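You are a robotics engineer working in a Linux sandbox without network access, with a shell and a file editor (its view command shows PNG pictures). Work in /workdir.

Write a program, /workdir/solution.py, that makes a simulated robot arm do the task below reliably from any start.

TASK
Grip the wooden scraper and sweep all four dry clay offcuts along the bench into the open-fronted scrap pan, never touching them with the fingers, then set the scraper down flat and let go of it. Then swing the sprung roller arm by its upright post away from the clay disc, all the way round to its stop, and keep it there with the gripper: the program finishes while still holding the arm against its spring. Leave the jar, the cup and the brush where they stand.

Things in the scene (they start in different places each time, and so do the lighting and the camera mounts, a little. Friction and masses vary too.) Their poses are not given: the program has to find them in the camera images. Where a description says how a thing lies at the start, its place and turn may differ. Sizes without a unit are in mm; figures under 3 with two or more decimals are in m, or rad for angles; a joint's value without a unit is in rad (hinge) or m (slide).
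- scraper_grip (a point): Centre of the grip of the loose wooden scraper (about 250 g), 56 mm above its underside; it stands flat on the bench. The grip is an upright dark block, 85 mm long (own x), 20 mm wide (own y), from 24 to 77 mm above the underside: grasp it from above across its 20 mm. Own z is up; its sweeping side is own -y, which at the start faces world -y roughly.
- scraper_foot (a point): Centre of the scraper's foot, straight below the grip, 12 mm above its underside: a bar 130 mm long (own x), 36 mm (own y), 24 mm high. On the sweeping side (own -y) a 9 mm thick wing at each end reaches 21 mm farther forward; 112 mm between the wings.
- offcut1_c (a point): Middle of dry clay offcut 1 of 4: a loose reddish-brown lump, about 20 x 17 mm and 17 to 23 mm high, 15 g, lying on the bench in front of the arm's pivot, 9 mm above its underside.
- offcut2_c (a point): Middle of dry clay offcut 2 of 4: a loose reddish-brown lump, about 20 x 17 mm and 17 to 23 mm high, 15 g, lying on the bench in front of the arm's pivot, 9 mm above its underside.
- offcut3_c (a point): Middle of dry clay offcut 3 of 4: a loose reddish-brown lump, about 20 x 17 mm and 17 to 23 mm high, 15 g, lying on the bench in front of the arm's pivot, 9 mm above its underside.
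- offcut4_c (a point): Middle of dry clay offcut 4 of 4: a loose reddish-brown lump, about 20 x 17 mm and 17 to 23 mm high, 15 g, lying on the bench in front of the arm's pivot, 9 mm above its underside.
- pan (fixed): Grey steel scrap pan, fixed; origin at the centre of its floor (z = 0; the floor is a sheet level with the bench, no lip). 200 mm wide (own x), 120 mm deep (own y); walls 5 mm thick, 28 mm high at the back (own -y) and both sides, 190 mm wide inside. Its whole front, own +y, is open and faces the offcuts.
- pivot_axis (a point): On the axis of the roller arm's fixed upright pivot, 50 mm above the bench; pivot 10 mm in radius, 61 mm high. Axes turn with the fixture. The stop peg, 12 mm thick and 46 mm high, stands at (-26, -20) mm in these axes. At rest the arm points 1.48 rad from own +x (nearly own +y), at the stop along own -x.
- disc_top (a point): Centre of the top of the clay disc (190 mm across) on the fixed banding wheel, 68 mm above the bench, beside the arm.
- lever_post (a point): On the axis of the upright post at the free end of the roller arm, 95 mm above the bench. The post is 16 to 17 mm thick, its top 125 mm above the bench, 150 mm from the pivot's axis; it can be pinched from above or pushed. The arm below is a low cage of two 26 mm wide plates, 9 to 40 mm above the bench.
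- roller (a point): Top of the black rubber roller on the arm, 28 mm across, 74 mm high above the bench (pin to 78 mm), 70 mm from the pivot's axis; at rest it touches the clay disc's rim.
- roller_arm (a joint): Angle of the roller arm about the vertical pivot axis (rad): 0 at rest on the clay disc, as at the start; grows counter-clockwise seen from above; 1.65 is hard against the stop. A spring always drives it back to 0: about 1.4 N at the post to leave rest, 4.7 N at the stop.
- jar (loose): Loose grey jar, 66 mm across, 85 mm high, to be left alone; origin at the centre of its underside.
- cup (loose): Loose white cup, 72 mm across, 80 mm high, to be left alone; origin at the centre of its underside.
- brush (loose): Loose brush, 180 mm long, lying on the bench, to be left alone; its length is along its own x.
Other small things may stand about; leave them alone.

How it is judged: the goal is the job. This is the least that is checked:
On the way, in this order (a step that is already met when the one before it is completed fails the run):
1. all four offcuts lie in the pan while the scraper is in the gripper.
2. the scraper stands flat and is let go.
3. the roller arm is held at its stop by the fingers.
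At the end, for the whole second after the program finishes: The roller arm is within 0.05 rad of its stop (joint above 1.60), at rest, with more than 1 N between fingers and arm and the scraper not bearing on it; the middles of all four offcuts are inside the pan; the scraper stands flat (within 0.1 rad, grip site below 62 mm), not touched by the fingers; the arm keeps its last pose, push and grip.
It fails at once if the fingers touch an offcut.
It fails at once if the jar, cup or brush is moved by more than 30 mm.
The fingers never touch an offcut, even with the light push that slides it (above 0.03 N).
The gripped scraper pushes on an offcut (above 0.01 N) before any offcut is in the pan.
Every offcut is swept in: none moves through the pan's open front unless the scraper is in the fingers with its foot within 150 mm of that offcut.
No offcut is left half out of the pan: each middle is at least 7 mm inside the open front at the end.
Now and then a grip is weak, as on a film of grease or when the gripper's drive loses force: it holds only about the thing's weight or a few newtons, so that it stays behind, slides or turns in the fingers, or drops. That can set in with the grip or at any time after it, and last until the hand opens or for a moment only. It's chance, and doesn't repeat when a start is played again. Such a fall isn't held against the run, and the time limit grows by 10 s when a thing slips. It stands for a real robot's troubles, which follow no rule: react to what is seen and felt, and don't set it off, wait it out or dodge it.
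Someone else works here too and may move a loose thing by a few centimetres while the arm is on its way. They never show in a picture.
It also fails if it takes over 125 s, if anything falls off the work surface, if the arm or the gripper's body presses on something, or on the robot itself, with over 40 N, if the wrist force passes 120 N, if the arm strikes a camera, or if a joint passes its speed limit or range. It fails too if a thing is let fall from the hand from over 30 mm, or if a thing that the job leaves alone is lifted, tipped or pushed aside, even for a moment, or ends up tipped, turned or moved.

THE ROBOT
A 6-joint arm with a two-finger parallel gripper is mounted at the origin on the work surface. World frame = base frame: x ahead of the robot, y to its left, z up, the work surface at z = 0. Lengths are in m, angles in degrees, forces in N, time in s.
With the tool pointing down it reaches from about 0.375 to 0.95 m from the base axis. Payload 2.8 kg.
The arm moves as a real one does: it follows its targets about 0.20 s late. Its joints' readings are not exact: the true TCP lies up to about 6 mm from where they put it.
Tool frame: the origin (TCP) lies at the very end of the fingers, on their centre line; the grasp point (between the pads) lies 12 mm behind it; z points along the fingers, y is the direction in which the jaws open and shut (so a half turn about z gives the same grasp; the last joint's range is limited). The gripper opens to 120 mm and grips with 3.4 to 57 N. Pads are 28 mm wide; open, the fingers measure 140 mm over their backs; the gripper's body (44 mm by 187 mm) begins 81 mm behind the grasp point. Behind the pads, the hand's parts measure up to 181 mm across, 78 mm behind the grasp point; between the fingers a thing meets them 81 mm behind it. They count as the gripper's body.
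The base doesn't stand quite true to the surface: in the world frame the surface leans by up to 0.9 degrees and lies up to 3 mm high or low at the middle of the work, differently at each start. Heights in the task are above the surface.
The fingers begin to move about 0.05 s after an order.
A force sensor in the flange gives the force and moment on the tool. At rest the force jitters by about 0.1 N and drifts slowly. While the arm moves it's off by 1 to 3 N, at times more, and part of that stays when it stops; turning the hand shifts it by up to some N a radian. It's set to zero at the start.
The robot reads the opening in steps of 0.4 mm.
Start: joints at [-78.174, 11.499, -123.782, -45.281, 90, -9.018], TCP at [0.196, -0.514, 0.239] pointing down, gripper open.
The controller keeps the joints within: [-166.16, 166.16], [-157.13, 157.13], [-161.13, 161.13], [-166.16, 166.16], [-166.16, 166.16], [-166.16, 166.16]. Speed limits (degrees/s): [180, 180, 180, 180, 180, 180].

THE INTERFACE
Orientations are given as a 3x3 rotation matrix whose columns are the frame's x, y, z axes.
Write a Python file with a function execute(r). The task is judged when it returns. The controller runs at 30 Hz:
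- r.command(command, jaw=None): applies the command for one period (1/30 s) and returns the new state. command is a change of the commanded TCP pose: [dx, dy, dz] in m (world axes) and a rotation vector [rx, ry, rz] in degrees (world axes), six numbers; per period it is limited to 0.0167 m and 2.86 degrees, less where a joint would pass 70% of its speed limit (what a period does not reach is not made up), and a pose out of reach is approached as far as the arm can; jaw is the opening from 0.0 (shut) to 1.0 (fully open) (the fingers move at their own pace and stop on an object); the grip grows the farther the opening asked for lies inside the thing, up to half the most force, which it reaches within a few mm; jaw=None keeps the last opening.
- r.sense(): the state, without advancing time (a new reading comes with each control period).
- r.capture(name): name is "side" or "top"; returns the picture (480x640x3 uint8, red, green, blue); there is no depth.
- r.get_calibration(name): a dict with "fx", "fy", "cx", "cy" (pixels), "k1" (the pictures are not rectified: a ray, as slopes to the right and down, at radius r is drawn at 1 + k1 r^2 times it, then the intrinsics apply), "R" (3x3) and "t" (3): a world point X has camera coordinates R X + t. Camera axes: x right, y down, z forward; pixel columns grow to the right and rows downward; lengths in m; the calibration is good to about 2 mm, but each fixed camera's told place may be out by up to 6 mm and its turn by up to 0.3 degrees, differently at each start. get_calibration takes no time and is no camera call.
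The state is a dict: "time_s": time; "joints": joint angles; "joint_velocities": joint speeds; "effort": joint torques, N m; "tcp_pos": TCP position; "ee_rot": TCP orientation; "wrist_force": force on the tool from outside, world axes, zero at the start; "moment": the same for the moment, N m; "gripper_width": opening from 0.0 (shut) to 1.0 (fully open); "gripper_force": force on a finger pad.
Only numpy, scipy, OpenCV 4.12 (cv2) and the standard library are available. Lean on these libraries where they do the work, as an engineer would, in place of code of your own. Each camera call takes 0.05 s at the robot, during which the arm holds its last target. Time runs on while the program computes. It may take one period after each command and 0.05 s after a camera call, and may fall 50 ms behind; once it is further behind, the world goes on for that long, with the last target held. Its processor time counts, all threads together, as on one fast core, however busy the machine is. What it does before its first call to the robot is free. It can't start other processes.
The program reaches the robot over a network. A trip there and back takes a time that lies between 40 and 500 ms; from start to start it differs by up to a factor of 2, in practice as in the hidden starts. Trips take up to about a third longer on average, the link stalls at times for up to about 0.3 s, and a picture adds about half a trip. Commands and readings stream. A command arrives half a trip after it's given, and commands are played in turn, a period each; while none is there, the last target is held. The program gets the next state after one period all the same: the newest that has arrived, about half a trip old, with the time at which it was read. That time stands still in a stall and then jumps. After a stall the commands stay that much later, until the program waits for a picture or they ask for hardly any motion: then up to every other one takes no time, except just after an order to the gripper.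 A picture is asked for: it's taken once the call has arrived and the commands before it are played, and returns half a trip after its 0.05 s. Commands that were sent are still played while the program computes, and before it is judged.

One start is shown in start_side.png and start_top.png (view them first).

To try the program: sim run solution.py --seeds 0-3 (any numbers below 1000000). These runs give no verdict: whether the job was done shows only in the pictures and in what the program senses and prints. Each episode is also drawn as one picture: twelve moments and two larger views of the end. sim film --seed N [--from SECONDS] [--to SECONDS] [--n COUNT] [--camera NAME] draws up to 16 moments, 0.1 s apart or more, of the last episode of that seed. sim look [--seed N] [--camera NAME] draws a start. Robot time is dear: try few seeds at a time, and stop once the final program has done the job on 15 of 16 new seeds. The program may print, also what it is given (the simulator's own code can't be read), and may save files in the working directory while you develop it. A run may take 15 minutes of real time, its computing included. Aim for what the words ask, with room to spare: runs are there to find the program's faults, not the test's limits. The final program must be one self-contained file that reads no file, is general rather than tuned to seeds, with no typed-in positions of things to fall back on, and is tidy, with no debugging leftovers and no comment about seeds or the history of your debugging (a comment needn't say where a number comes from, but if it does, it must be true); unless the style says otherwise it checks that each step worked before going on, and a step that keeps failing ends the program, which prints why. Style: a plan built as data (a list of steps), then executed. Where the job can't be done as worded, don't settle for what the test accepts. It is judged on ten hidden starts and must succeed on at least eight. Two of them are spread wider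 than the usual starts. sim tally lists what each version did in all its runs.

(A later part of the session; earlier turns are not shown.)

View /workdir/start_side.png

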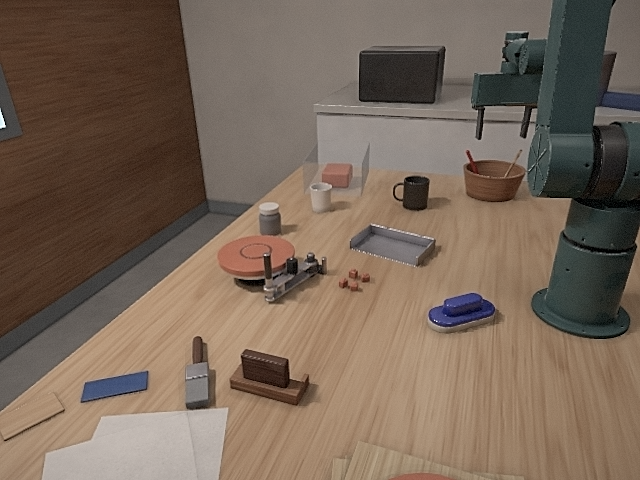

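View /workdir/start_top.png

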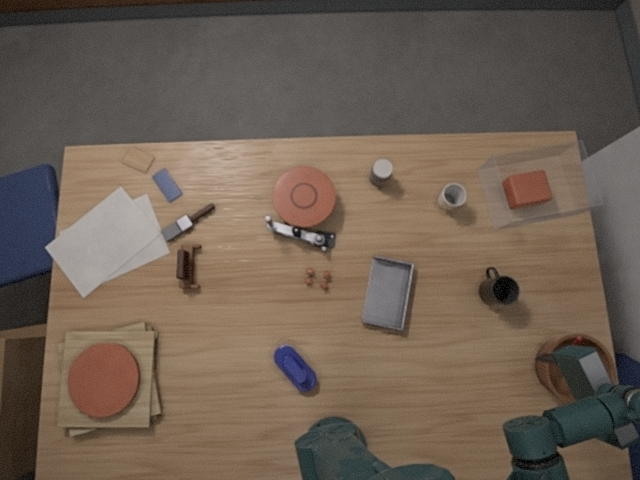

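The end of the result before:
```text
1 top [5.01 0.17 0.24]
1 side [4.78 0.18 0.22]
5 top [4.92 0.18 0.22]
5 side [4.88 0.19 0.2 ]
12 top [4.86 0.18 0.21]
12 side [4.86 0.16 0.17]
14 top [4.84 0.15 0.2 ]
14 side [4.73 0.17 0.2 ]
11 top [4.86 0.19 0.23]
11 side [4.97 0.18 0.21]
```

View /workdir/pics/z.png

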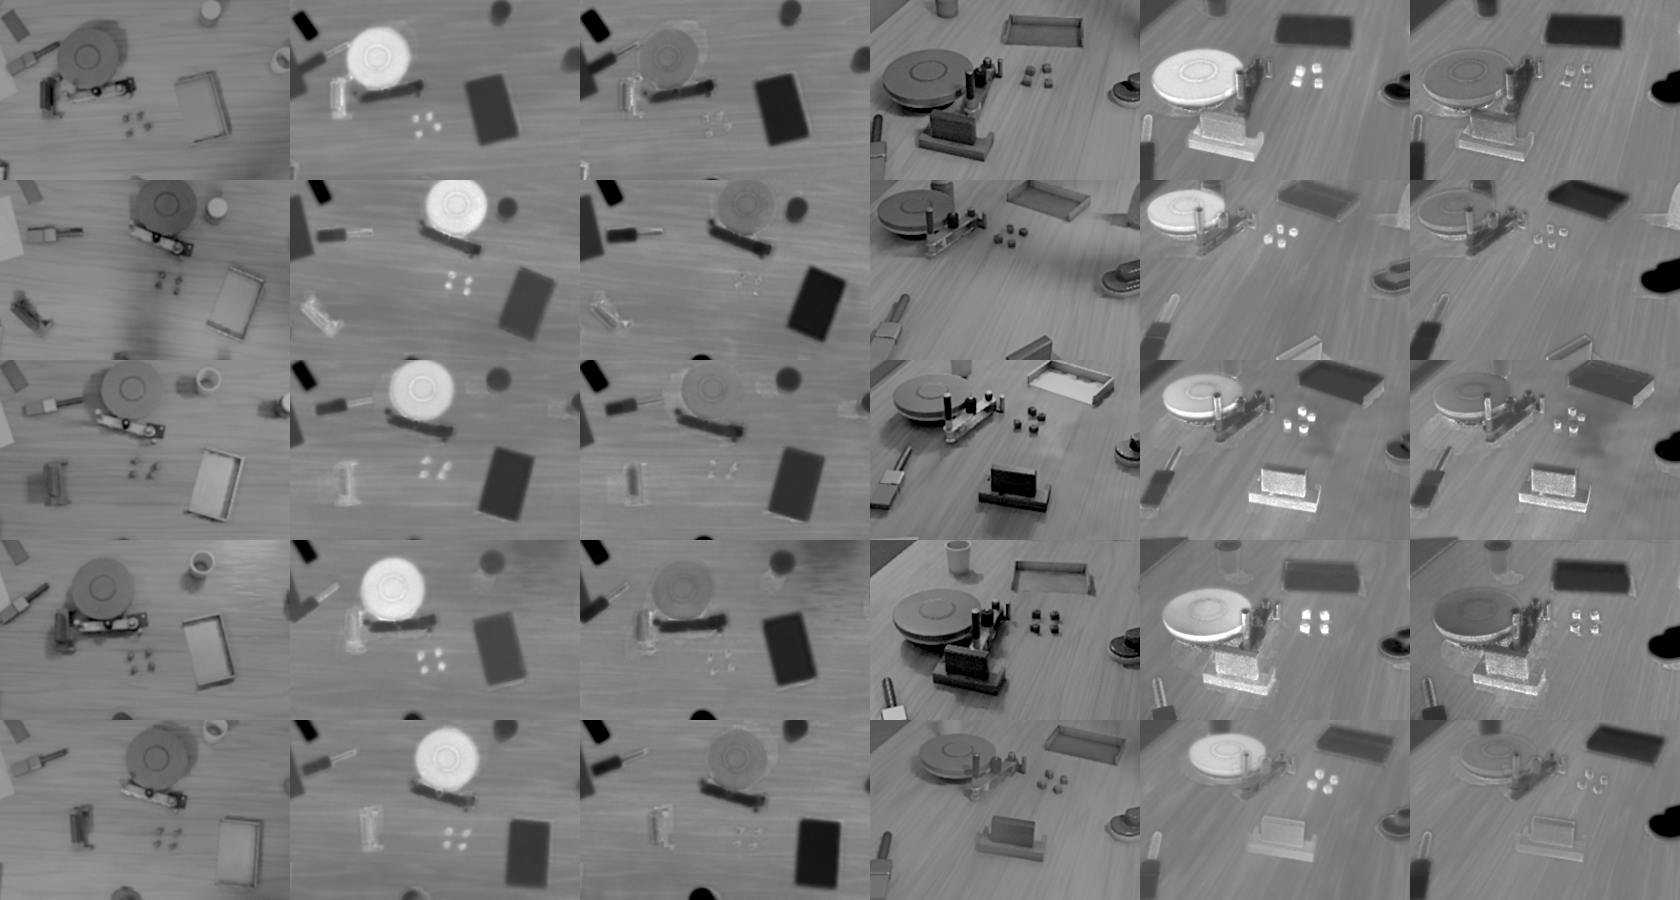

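```bash
cd /workdir; cat > dev/vis.py <<'E'
import cv2
import numpy as np
from scipy import ndimage, optimize
from scipy.spatial.transform import Rotation

cv2.setNumThreads(1)


class Failure(Exception):
    """A step did not do what it should."""


# ---------------------------------------------------------------- geometry
# A pose on the bench is (x, y, yaw); an optional fourth entry lifts the thing.

def turn(angle):
    c, s = np.cos(angle), np.sin(angle)
    return np.array([[c, -s], [s, c]])


def unit(angle):
    return np.array([np.cos(angle), np.sin(angle)])


def wrap(angle):
    return (angle + np.pi) % (2 * np.pi) - np.pi


def place(poses, points):
    """Own-frame points (n, 2 or 3) in the world, for one pose or an array of poses."""
    poses, points = np.asarray(poses, float), np.asarray(points, float)
    x, y, yaw = (poses[..., k, None] for k in range(3))
    c, s = np.cos(yaw), np.sin(yaw)
    out = [x + c * points[:, 0] - s * points[:, 1], y + s * points[:, 0] + c * points[:, 1]]
    if points.shape[1] == 3:
        out.append(points[:, 2] + (poses[..., 3, None] if poses.shape[-1] > 3 else 0 * x))
    return np.stack(out, -1)


def own(pose, points):
    """World points (x, y) in the frame of a pose."""
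    return (np.asarray(points)[..., :2] - pose[:2]) @ turn(pose[2])


def grid(*axes):
    return np.stack(np.meshgrid(*axes, indexing="ij"), -1).reshape(-1, len(axes))


def span(half, step):
    n = int(round(half / step))
    return np.arange(-n, n + 1) * step


class Box:
    """An upright box, from its extents in mm."""

    def __init__(self, x0, x1, y0, y1, z0, z1):
        self.lo, self.hi = np.array([x0, y0, z0]) / 1e3, np.array([x1, y1, z1]) / 1e3

    def contains(self, p, shrink):
        return np.all((p > self.lo + shrink) & (p < self.hi - shrink), -1)

    def edges(self, eye, step):
        for axis in range(3):
            count = max(1, int((self.hi - self.lo)[axis] / step))
            for ends in ((0, 0), (0, 1), (1, 0), (1, 1)):
                points = np.empty((count, 3))
                points[:, axis] = np.linspace(self.lo[axis], self.hi[axis], 2 * count + 1)[1::2]
                for other, end in zip({0, 1, 2} - {axis}, ends):
                    points[:, other] = (self.lo, self.hi)[end][other]
                yield points, np.tile(np.eye(3)[axis], (count, 1))


class Cylinder:
    """An upright cylinder, from its centre, radius and heights in mm."""

    def __init__(self, x, y, radius, z0, z1):
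        self.centre, self.radius = np.array([x, y]) / 1e3, radius / 1e3
        self.z0, self.z1 = z0 / 1e3, z1 / 1e3

    def contains(self, p, shrink):
        near = np.linalg.norm(p[..., :2] - self.centre, axis=-1) < self.radius - shrink
        return near & (p[..., 2] > self.z0 + shrink) & (p[..., 2] < self.z1 - shrink)

    def edges(self, eye, step):
        a = np.linspace(0, 2 * np.pi, max(10, int(2 * np.pi * self.radius / step)), endpoint=False)
        rim = self.centre + self.radius * unit(a).T
        yield np.c_[rim, np.full(len(a), self.z1)], np.c_[-np.sin(a), np.cos(a), 0 * a]
        sight = eye[:2] - self.centre
        heights = np.arange(self.z0 + step / 2, self.z1, step)
        for side in (-1, 1):
            xy = self.centre + side * self.radius * unit(np.arctan2(sight[1], sight[0]) + np.pi / 2)
            yield np.c_[np.tile(xy, (len(heights), 1)), heights], np.tile([0, 0, 1.0], (len(heights), 1))


def hidden(points, eye, solids):
    """Which points one of the solids hides from the eye (all in one frame)."""
    rays = eye - points
    rays /= np.linalg.norm(rays, axis=1, keepdims=True)
    samples = points[:, None] + rays[:, None] * np.arange(0.002, 0.2, 0.003)[:, None]
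    return np.any([solid.contains(samples, 0.0003).any(1) for solid in solids], 0)


SCRAPER = [Box(-42.5, 42.5, -10, 10, 23, 77), Box(-65, 65, -18, 18, 0, 24),
           Box(-65, -56, -39, -17, 0, 24), Box(56, 65, -39, -17, 0, 24)]
PAN = [Box(-100, 100, -60, 60, -1, 0), Box(-100, 100, -60, -55, 0, 28),
       Box(-100, -95, -60, 60, 0, 28), Box(95, 100, -60, 60, 0, 28)]
# The arm's frame lies on the pivot's axis, with x toward the post.
REST_ANGLE, STOP_ANGLE, POST_RADIUS = 1.48, 1.65, 0.150
PEG = turn(-REST_ANGLE) @ [-26, -20]
ARM = [Cylinder(150, 0, 8.25, 40, 125), Cylinder(70, 0, 14, 42, 74), Cylinder(0, 0, 10, 48, 61),
       Cylinder(*PEG, 6, 5, 46), Box(0, 150, -13, 13, 36, 40), Box(0, 150, -13, 13, 9, 13)]
DISC = [Cylinder(0, 0, 95, 56, 68)]


# ---------------------------------------------------------------- pictures

class Camera:
    def __init__(self, calibration):
        self.focal = np.array([calibration["fx"], calibration["fy"]])
        self.centre = np.array([calibration["cx"], calibration["cy"]])
        self.k1 = calibration["k1"]
        self.R, self.t = np.array(calibration["R"], float), np.array(calibration["t"], float)

    @property
    def eye(self):
        return -self.R.T @ self.t

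    def project(self, points):
        p = points @ self.R.T + self.t
        ray = p[..., :2] / p[..., 2:]
        return ray * (1 + self.k1 * (ray ** 2).sum(-1, keepdims=True)) * self.focal + self.centre

    def unproject(self, pixel, height):
        """The (x, y) at the given height that is drawn at the pixel."""
        ray = drawn = (np.asarray(pixel) - self.centre) / self.focal
        for _ in range(5):
            ray = drawn / (1 + self.k1 * ray @ ray)
        direction = self.R.T @ np.append(ray, 1)
        return (self.eye + direction * (height - self.eye[2]) / direction[2])[:2]


def sample(image, pixels):
    pixels = pixels.astype(np.float32)
    flat = pixels.reshape(-1, pixels.shape[-2], 2)
    out = [cv2.remap(image, flat[k:k + 30000], None, cv2.INTER_LINEAR) for k in range(0, len(flat), 30000)]
    return np.concatenate(out).reshape(pixels.shape[:-1] + image.shape[2:])


CELL = 0.004
MAP_X, MAP_Y = np.arange(0.15, 0.95, CELL), np.arange(-0.55, 0.65, CELL)
MAP = grid(MAP_X, MAP_Y).reshape(len(MAP_X), len(MAP_Y), 2)


class View:
    """A picture as colour cues, all relative to the bench's own colour."""

    def __init__(self, camera, picture):
        self.camera = camera
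        log = np.log(cv2.GaussianBlur(picture.astype(np.float32), (0, 0), 0.7) + 8)
        cues = np.dstack([log.mean(2), log[..., 0] - log[..., 1], log[..., 1] - log[..., 2]])
        bench = self.plan(cues, 0)[25:-25:2, 50:-50:2].reshape(-1, 3)
        bench = np.median(bench, 0)
        cues = cues - bench * np.float32([1, 1, 1])
        self.dark, self.red = -cues[..., 0], cues[..., 1]
        self.grey = -(cues[..., 1] + cues[..., 2]) / (bench[1] + bench[2])
        self.cues = cues * np.float32([1, 3, 2])

    def plan(self, image, height):
        """The image as a map of the level at that height."""
        return sample(image, self.camera.project(np.dstack([MAP, np.full(MAP.shape[:2], height)])))

    def at(self, image, poses, points):
        return sample(image, self.camera.project(place(poses, points)))

    def slopes(self, blur):
        cues = cv2.GaussianBlur(self.cues, (0, 0), blur) if blur else self.cues
        return [cv2.Sobel(cues, cv2.CV_32F, *d, scale=(1 + blur) / 8) for d in ((1, 0), (0, 1))]


def outline(view, solids, pose, blockers=()):
    """Points on the model's visible edges, and the edges' normals in the picture."""
    camera = view.camera
    lift = pose[3] if len(pose) > 3 else 0
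    eye = np.append(own(pose, camera.eye), camera.eye[2] - lift)
    points, along = map(np.vstack, zip(*(e for solid in solids for e in solid.edges(eye, 0.005))))
    seen = ~hidden(points, eye, list(solids) + list(blockers))
    points, along = points[seen], along[seen]
    tangent = camera.project(place(pose, points + 0.001 * along)) - camera.project(place(pose, points))
    return points, tangent[:, ::-1] * [1, -1] / np.linalg.norm(tangent, axis=1, keepdims=True)


def fit_edges(views, solids, pose, reach, blockers=()):
    """Refine a pose, each entry within about its reach, so that the model's edges lie on the
    pictures' edges. Returns the pose and the edges' mean strength (0 to 1)."""
    pose, reach = np.array(pose, float), np.array(reach, float)
    for blur, scale in ((1.0, 1), (0, 0.4), (0, 0.15), (0, 0.05)):
        poses = pose + grid(*(span(1, 1 / 3) * half * scale if half else [0] for half in reach))
        score = 0
        for view in views:
            points, normals = outline(view, solids, pose, blockers)
            pixels = view.camera.project(place(poses, points))
            du, dv = (sample(slope, pixels) for slope in view.slopes(blur))
            step = np.linalg.norm(du * normals[:, :1] + dv * normals[:, 1:], axis=-1)
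            score = score + (step / (step + 0.12)).mean(1) / len(views)
        pose = poses[score.argmax()]
    return pose, score.max()


def best_match(layers, yaws):
    """The pose whose points sum highest. A layer is a map and own-frame points with their weight."""
    best, size = (-np.inf, None), 45
    for yaw in yaws:
        score = 0
        for image, points, weight in layers:
            kernel = np.zeros((2 * size + 1, 2 * size + 1), np.float32)
            cells = np.rint(place([0, 0, yaw], points) / CELL).astype(int) + size
            np.add.at(kernel, tuple(cells.T), weight / len(points))
            score = score + cv2.filter2D(image, -1, kernel, borderType=cv2.BORDER_CONSTANT)
        cell = np.unravel_index(score.argmax(), score.shape)
        if score[cell] > best[0]:
            best = score[cell], np.append(MAP[cell], yaw)
    return best[1], best[0]


def patch(x0, x1, y0, y1):
    """Points filling a rectangle given in mm."""
    return grid(np.arange(x0, x1 + 1, 4), np.arange(y0, y1 + 1, 4)) / 1e3


def border(x0, x1, y0, y1):
    """Points along the sides of a rectangle given in mm."""
    return np.vstack([patch(x0, x1, y0, y0), patch(x0, x1, y1, y1), patch(x0, x0, y0, y1), patch(x1, x1, y0, y1)])


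def circle(x, y, radius):
    return (np.array([x, y]) + radius * unit(np.linspace(0, 2 * np.pi, 48, endpoint=False)).T) / 1e3


def ramp(image, lo, hi):
    return np.clip((image - lo) / (hi - lo), 0, 1).astype(np.float32)


def find_pan(top):
    grey = top.plan(ramp(top.grey, 0.3, 0.7), 0.014)
    pose, match = best_match([(grey, patch(-92, 92, -52, 52), 1), (grey, border(-112, 112, -72, 72), -1)],
                             np.radians(np.arange(-90, 90, 5)))
    return fit_edges([top], PAN, pose, (0.008, 0.008, 0.06))[0], match


def find_arm(top):
    grey = top.plan(ramp(top.grey, 0.3, 0.7), 0.04)
    red = top.plan(ramp(top.red, 0.06, 0.16), 0.068)
    dark = top.plan(ramp(top.dark, 0.3, 1.0), 0.065)
    pose, match = best_match([(grey, patch(-20, 152, -8, 8), 1), (grey, patch(20, 152, 28, 32), -0.5),
                              (red, circle(70, -109, 86), 1), (red, circle(70, -109, 104), -1),
                              (dark, circle(70, 0, 8), 0.3)], np.radians(np.arange(0, 180, 4)))
    return pose, match


def find_scraper(top, side):
    layers = []
    for view in (top, side):
        dark, red = ramp(view.dark, 0.2, 0.9), ramp(view.red, 0.02, 0.1)
        layers += [(view.plan(dark, 0.07) + view.plan(dark, 0.04), patch(-36, 36, -4, 4), 0.25),
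                   (view.plan(red, 0.02), np.vstack([patch(-60, 60, -12, 12), patch(-60, -60, -36, -16), patch(60, 60, -36, -16)]), 1),
                   (view.plan(red, 0.02), np.vstack([patch(-80, -76, -20, 12), patch(76, 80, -20, 12)]), -0.7)]
    return best_match(layers, np.radians(np.arange(-90, 91, 10)))
E
cat > dev/t1.py <<'E'
from common import load,avg
from vis import *
import time,pickle
def draw(im,view,solids,pose,col,k):
    p,_=outline(view,solids,pose)
    for u in view.camera.project(place(pose,p)): cv2.circle(im,tuple(np.rint((u+.5)*k-.5).astype(int)),1,col,-1)
def crop(im,view,pose,off,k,w=200,h=150):
    u=np.rint(view.camera.project(place(pose,[off]))[0]*k).astype(int);im=np.pad(im,((300,300),(300,300),(0,0)))
    return im[u[1]+300-h:u[1]+300+h,u[0]+300-w:u[0]+300+w]
if __name__=='__main__':
  out={n:[] for n in 'sap'};res=[]
  for i in range(16):
    d=load(i);t0=time.process_time()
    top,side=[View(Camera(d['cal'][n]),d[n][0]) for n in('top','side')]
    pan,mp=find_pan(top);arm,ma=find_arm(top);sc,ms=find_scraper(top,side)
    t1=time.process_time()
    r={}
    for n,v in(('top',top),('side',side)):
        R=(.009,.009,.07) if n=='top' else (.012,.015,.05)
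        a,ea=fit_edges([v],ARM,arm,R,[Cylinder(70,-109,95,40,68)]);s,es=fit_edges([v],SCRAPER,sc,(.012,.015,.15));p,ep=fit_edges([v],PAN,pan,R)
        dc,ed=fit_edges([v],DISC,np.append(place(arm,[[.07,-.109]])[0],0),(.015,.015,0))
        r[n]=(a,s,p,dc)
        im=cv2.resize(d[n][0],None,fx=4,fy=4,interpolation=cv2.INTER_CUBIC)
        for so,po in((ARM,a),(SCRAPER,s),(PAN,p),(DISC,dc)):draw(im,v,so,po,(0,255,0),4)
        out['s'].append(crop(im,v,s,[0,0,.03],4,170,120));out['a'].append(crop(im,v,a,[.07,0,.05],4,170,120));out['p'].append(crop(im,v,p,[0,0,.01],4,170,120))
        print(i,n,'%.2f %.2f %.2f %.2f'%(ea,es,ep,ed),'disc',(own(a,dc)*1e3).round(1),'pan',(own(a,p)*1e3).round(1),np.round(p[2]-a[2],3),'arm',a.round(3),'sc',s.round(3),'post',(own(s,place(a,[[.15,0]])[0])*1e3).round())
    print('   match %.2f %.2f %.2f'%(mp,ma,ms),'diff',[((b-a)*1e3).round().tolist() for a,b in zip(r['top'],r['side'])],round(t1-t0,2),round(time.process_time()-t1,2))
  for n in out: cv2.imwrite('/workdir/pics/f_%s.png'%n,np.vstack([np.hstack((out[n]+out[n][:4])[k:k+6]) for k in range(0,36,6)])[...,::-1])
E
python3 dev/t1.py
```

View /workdir/pics/f_s.png

View /workdir/pics/f_a.png

```text
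Traceback (most recent call last):
  File "/workdir/dev/t1.py", line 15, in <module>
    pan,mp=find_pan(top);arm,ma=find_arm(top);sc,ms=find_scraper(top,side)
                                ~~~~~~~~^^^^^
  File "/workdir/dev/vis.py", line 255, in find_arm
    pose, match = best_match([(grey, patch(-20, 152, -8, 8), 1), (grey, patch(20, 152, 28, 32), -0.5),
                  ~~~~~~~~~~^^^^^^^^^^^^^^^^^^^^^^^^^^^^^^^^^^^^^^^^^^^^^^^^^^^^^^^^^^^^^^^^^^^^^^^^^^
  File "/workdir/dev/vis.py", line 218, in best_match
    np.add.at(kernel, tuple(cells.T), weight / len(points))
    ~~~~~~~~~^^^^^^^^^^^^^^^^^^^^^^^^^^^^^^^^^^^^^^^^^^^^^^
IndexError: index 92 is out of bounds for axis 0 with size 91
```

```text
The path /workdir/pics/f_s.png does not exist. Please provide a valid path.
```

```text
The path /workdir/pics/f_a.png does not exist. Please provide a valid path.
```

```bash
cd /workdir; python3 - <<'E'
s=open('dev/vis.py').read()
s=s.replace("best, size = (-np.inf, None), 45","best = -np.inf, None")
s=s.replace("""            kernel = np.zeros((2 * size + 1, 2 * size + 1), np.float32)
            cells = np.rint(place([0, 0, yaw], points) / CELL).astype(int) + size
            np.add.at(kernel, tuple(cells.T), weight / len(points))
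""","""            cells = np.rint(place([0, 0, yaw], points) / CELL).astype(int)
            size = np.abs(cells).max()
            kernel = np.zeros((2 * size + 1, 2 * size + 1), np.float32)
            np.add.at(kernel, tuple(cells.T + size), weight / len(points))
""")
open('dev/vis.py','w').write(s)
E
python3 dev/t1.py
```

View /workdir/pics/f_s.png

View /workdir/pics/f_a.png

```text
0 top 0.54 0.54 0.49 0.54 disc [  77.  -108.2] pan [-221.1   83. ] -1.413 arm [ 0.598 -0.017  1.238] sc [0.399 0.343 0.217] post [ 195. -267.]
0 side 0.55 0.60 0.51 0.54 disc [  81.8 -103.4] pan [-219.3   82.8] -1.418 arm [ 0.59  -0.01   1.246] sc [0.393 0.341 0.222] post [ 193. -258.]
   match 1.00 2.17 2.61 diff [[-8.0, 7.0, 9.0], [-7.0, -2.0, 5.0], [-6.0, 8.0, 4.0], [-12.0, 15.0, 0.0]] 6.21 4.59
1 top 0.51 0.49 0.50 0.57 disc [  77.3 -106.5] pan [-232.4  105.8] -1.52 arm [0.565 0.165 1.722] sc [0.549 0.391 0.012] post [ -8. -78.]
1 side 0.49 0.51 0.55 0.61 disc [  71.4 -102.4] pan [-225.5  135.7] -1.609 arm [0.576 0.166 1.808] sc [0.55  0.384 0.028] post [-12. -73.]
   match 1.00 2.19 2.75 diff [[10.0, 1.0, 87.0], [1.0, -7.0, 15.0], [1.0, -5.0, -2.0], [-0.0, 2.0, 0.0]] 6.11 3.66
2 top 0.53 0.50 0.54 0.57 disc [  76.8 -106.6] pan [-226.3   93.5] -1.615 arm [0.619 0.04  1.284] sc [0.544 0.413 0.247] post [  58. -250.]
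2 side 0.56 0.55 0.55 0.58 disc [  74.6 -108. ] pan [-220.3  100.4] -1.656 arm [0.617 0.051 1.316] sc [0.551 0.419 0.207] post [  56. -239.]
   match 1.00 2.22 2.49 diff [[-2.0, 11.0, 32.0], [6.0, 7.0, -40.0], [-1.0, 14.0, -9.0], [-2.0, 12.0, 0.0]] 6.13 4.05
3 top 0.59 0.52 0.52 0.55 disc [  77.9 -105.3] pan [-234.9  117.4] -1.598 arm [ 0.581 -0.005  1.538] sc [0.517 0.271 0.442] post [   9. -143.]
3 side 0.57 0.55 0.52 0.59 disc [  79.5 -108.2] pan [-237.9  105.6] -1.55 arm [0.577 0.002 1.516] sc [0.519 0.279 0.417] post [  10. -143.]
   match 1.00 2.17 2.28 diff [[-4.0, 7.0, -22.0], [1.0, 8.0, -25.0], [2.0, 7.0, 25.0], [0.0, 6.0, 0.0]] 5.65 2.84
4 top 0.63 0.46 0.51 0.50 disc [  77.3 -106.9] pan [-222.   106.4] -1.393 arm [0.599 0.092 1.354] sc [0.396 0.277 0.09 ] post [230. -59.]
4 side 0.56 0.61 0.46 0.62 disc [  75.4 -107.1] pan [-212.4  118.5] -1.422 arm [0.605 0.094 1.386] sc [0.4   0.278 0.05 ] post [230. -48.]
   match 1.00 1.92 2.35 diff [[6.0, 2.0, 32.0], [4.0, 1.0, -40.0], [2.0, 8.0, 3.0], [4.0, 4.0, 0.0]] 5.57 3.95
5 top 0.56 0.39 0.50 0.59 disc [  77.8 -103.8] pan [-231.2   88.4] -1.615 arm [ 0.635 -0.003  1.283] sc [0.384 0.437 0.96 ] post [ -74. -411.]
5 side 0.53 0.50 0.51 0.60 disc [  80.9 -104.4] pan [-240.6   86.1] -1.579 arm [0.636 0.008 1.28 ] sc [0.379 0.427 0.973] post [ -59. -403.]
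   match 1.00 2.22 2.01 diff [[1.0, 11.0, -4.0], [-4.0, -9.0, 13.0], [-0.0, 2.0, 33.0], [3.0, 13.0, 0.0]] 5.51 2.05
6 top 0.50 0.38 0.44 0.53 disc [  76.4 -107.9] pan [-224.7   76.5] -1.547 arm [ 0.612 -0.105  1.443] sc [0.544 0.438 0.148] post [  28. -402.]
6 side 0.51 0.55 0.49 0.61 disc [  71.2 -107.7] pan [-238.2   86.5] -1.573 arm [ 0.616 -0.1    1.456] sc [0.542 0.435 0.125] post [  42. -395.]
   match 1.00 2.10 2.10 diff [[4.0, 5.0, 13.0], [-2.0, -2.0, -23.0], [-5.0, -9.0, -13.0], [2.0, 1.0, 0.0]] 5.87 3.04
7 top 0.54 0.51 0.48 0.59 disc [  75.7 -107.8] pan [-237.9  110.8] -1.615 arm [0.597 0.134 1.374] sc [ 0.468  0.286 -0.12 ] post [158.  14.]
7 side 0.58 0.56 0.54 0.55 disc [  79.5 -106.9] pan [-233.8  115.4] -1.633 arm [0.597 0.135 1.386] sc [ 0.468  0.286 -0.132] post [156.  17.]
   match 1.00 2.18 2.58 diff [[0.0, 1.0, 12.0], [-0.0, -0.0, -13.0], [-1.0, 4.0, -6.0], [-1.0, 6.0, 0.0]] 5.11 2.09
8 top 0.55 0.40 0.51 0.53 disc [  80.6 -106. ] pan [-232.2   84.8] -1.529 arm [0.565 0.062 1.637] sc [ 0.44   0.34  -0.247] post [144. -96.]
8 side 0.50 0.50 0.47 0.61 disc [  72.9 -103.5] pan [-238.6  105.6] -1.58 arm [0.569 0.064 1.699] sc [ 0.437  0.336 -0.257] post [141. -90.]
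   match 1.00 2.19 2.61 diff [[4.0, 2.0, 63.0], [-3.0, -5.0, -10.0], [-1.0, -11.0, 12.0], [-4.0, 0.0, 0.0]] 5.1 1.99
9 top 0.58 0.43 0.50 0.53 disc [  80.4 -106.4] pan [-218.2  114.1] -1.602 arm [ 0.562 -0.087  1.263] sc [0.55  0.314 0.315] post [ -26. -264.]
9 side 0.52 0.47 0.48 0.61 disc [  79.2 -107.5] pan [-223.2  109.8] -1.613 arm [ 0.573 -0.081  1.256] sc [0.563 0.321 0.307] post [ -25. -264.]
   match 1.00 2.19 2.01 diff [[11.0, 6.0, -7.0], [13.0, 7.0, -8.0], [13.0, 2.0, -18.0], [12.0, 4.0, 0.0]] 6.29 2.2
10 top 0.52 0.46 0.52 0.53 disc [  77.4 -105.8] pan [-218.7   94.6] -1.373 arm [ 0.61  -0.065  1.642] sc [ 0.509  0.296 -0.296] post [ 147. -176.]
10 side 0.47 0.35 0.50 0.35 disc [  75.2 -101.4] pan [-228.5   84.3] -1.347 arm [ 0.598 -0.038  1.627] sc [ 0.5    0.302 -0.534] post [ 174. -118.]
   match 1.00 2.17 2.08 diff [[-12.0, 27.0, -14.0], [-10.0, 6.0, -238.0], [-4.0, 19.0, 12.0], [-15.0, 23.0, 0.0]] 5.32 5.95
11 top 0.52 0.37 0.49 0.54 disc [  80.5 -108.9] pan [-237.2   92. ] -1.383 arm [ 0.562 -0.012  1.305] sc [0.47  0.276 0.115] post [ 114. -158.]
11 side 0.41 0.45 0.48 0.49 disc [  81.1 -105.1] pan [-246.8   93.4] -1.374 arm [0.563 0.003 1.316] sc [0.469 0.281 0.147] post [ 111. -150.]
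   match 1.00 2.16 1.80 diff [[1.0, 16.0, 11.0], [-2.0, 4.0, 32.0], [-1.0, 5.0, 19.0], [-4.0, 18.0, 0.0]] 6.02 4.29
12 top 0.57 0.35 0.58 0.53 disc [  80.7 -105.9] pan [-237.7  101.8] -1.591 arm [0.613 0.064 1.318] sc [0.453 0.34  0.11 ] post [ 182. -151.]
12 side 0.66 0.63 0.58 0.58 disc [  80.3 -106.7] pan [-240.6  105.5] -1.639 arm [0.617 0.066 1.33 ] sc [0.456 0.345 0.108] post [ 182. -154.]
   match 1.00 2.20 1.99 diff [[4.0, 1.0, 12.0], [3.0, 5.0, -2.0], [2.0, -2.0, -37.0], [4.0, 2.0, 0.0]] 5.4 5.32
13 top 0.49 0.42 0.52 0.53 disc [  77.2 -106.7] pan [-220.4  116.5] -1.643 arm [ 0.644 -0.022  1.374] sc [0.528 0.422 0.16 ] post [  96. -317.]
13 side 0.55 0.56 0.51 0.59 disc [  81.5 -104.2] pan [-226.3  117. ] -1.639 arm [ 0.637 -0.019  1.386] sc [0.521 0.417 0.162] post [  94. -308.]
   match 1.00 2.12 1.77 diff [[-7.0, 3.0, 12.0], [-7.0, -5.0, 3.0], [-6.0, -5.0, 16.0], [-9.0, 9.0, 0.0]] 5.12 5.73
14 top 0.61 0.38 0.54 0.58 disc [  79.9 -106.4] pan [-229.8   95.2] -1.42 arm [0.554 0.115 1.671] sc [ 0.525  0.314 -0.062] post [ 18. -48.]
14 side 0.60 0.59 0.55 0.66 disc [  83.1 -107. ] pan [-230.2   90.3] -1.421 arm [0.558 0.114 1.669] sc [0.537 0.328 0.042] post [  3. -65.]
   match 1.00 2.21 2.25 diff [[3.0, -2.0, -2.0], [12.0, 14.0, 105.0], [8.0, -2.0, -4.0], [4.0, 1.0, 0.0]] 5.41 5.94
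15 top 0.57 0.35 0.52 0.55 disc [  80.5 -104.8] pan [-239.1   91.4] -1.53 arm [0.6   0.116 1.251] sc [ 0.41   0.315 -0.195] post [244. -10.]
15 side 0.65 0.59 0.50 0.57 disc [  81.1 -102.9] pan [-231.6   98.4] -1.538 arm [0.594 0.124 1.254] sc [ 0.407  0.319 -0.275] post [240.  13.]
   match 1.00 2.02 2.41 diff [[-5.0, 8.0, 3.0], [-3.0, 4.0, -80.0], [-9.0, 17.0, -4.0], [-7.0, 10.0, 0.0]] 6.09 2.5
```

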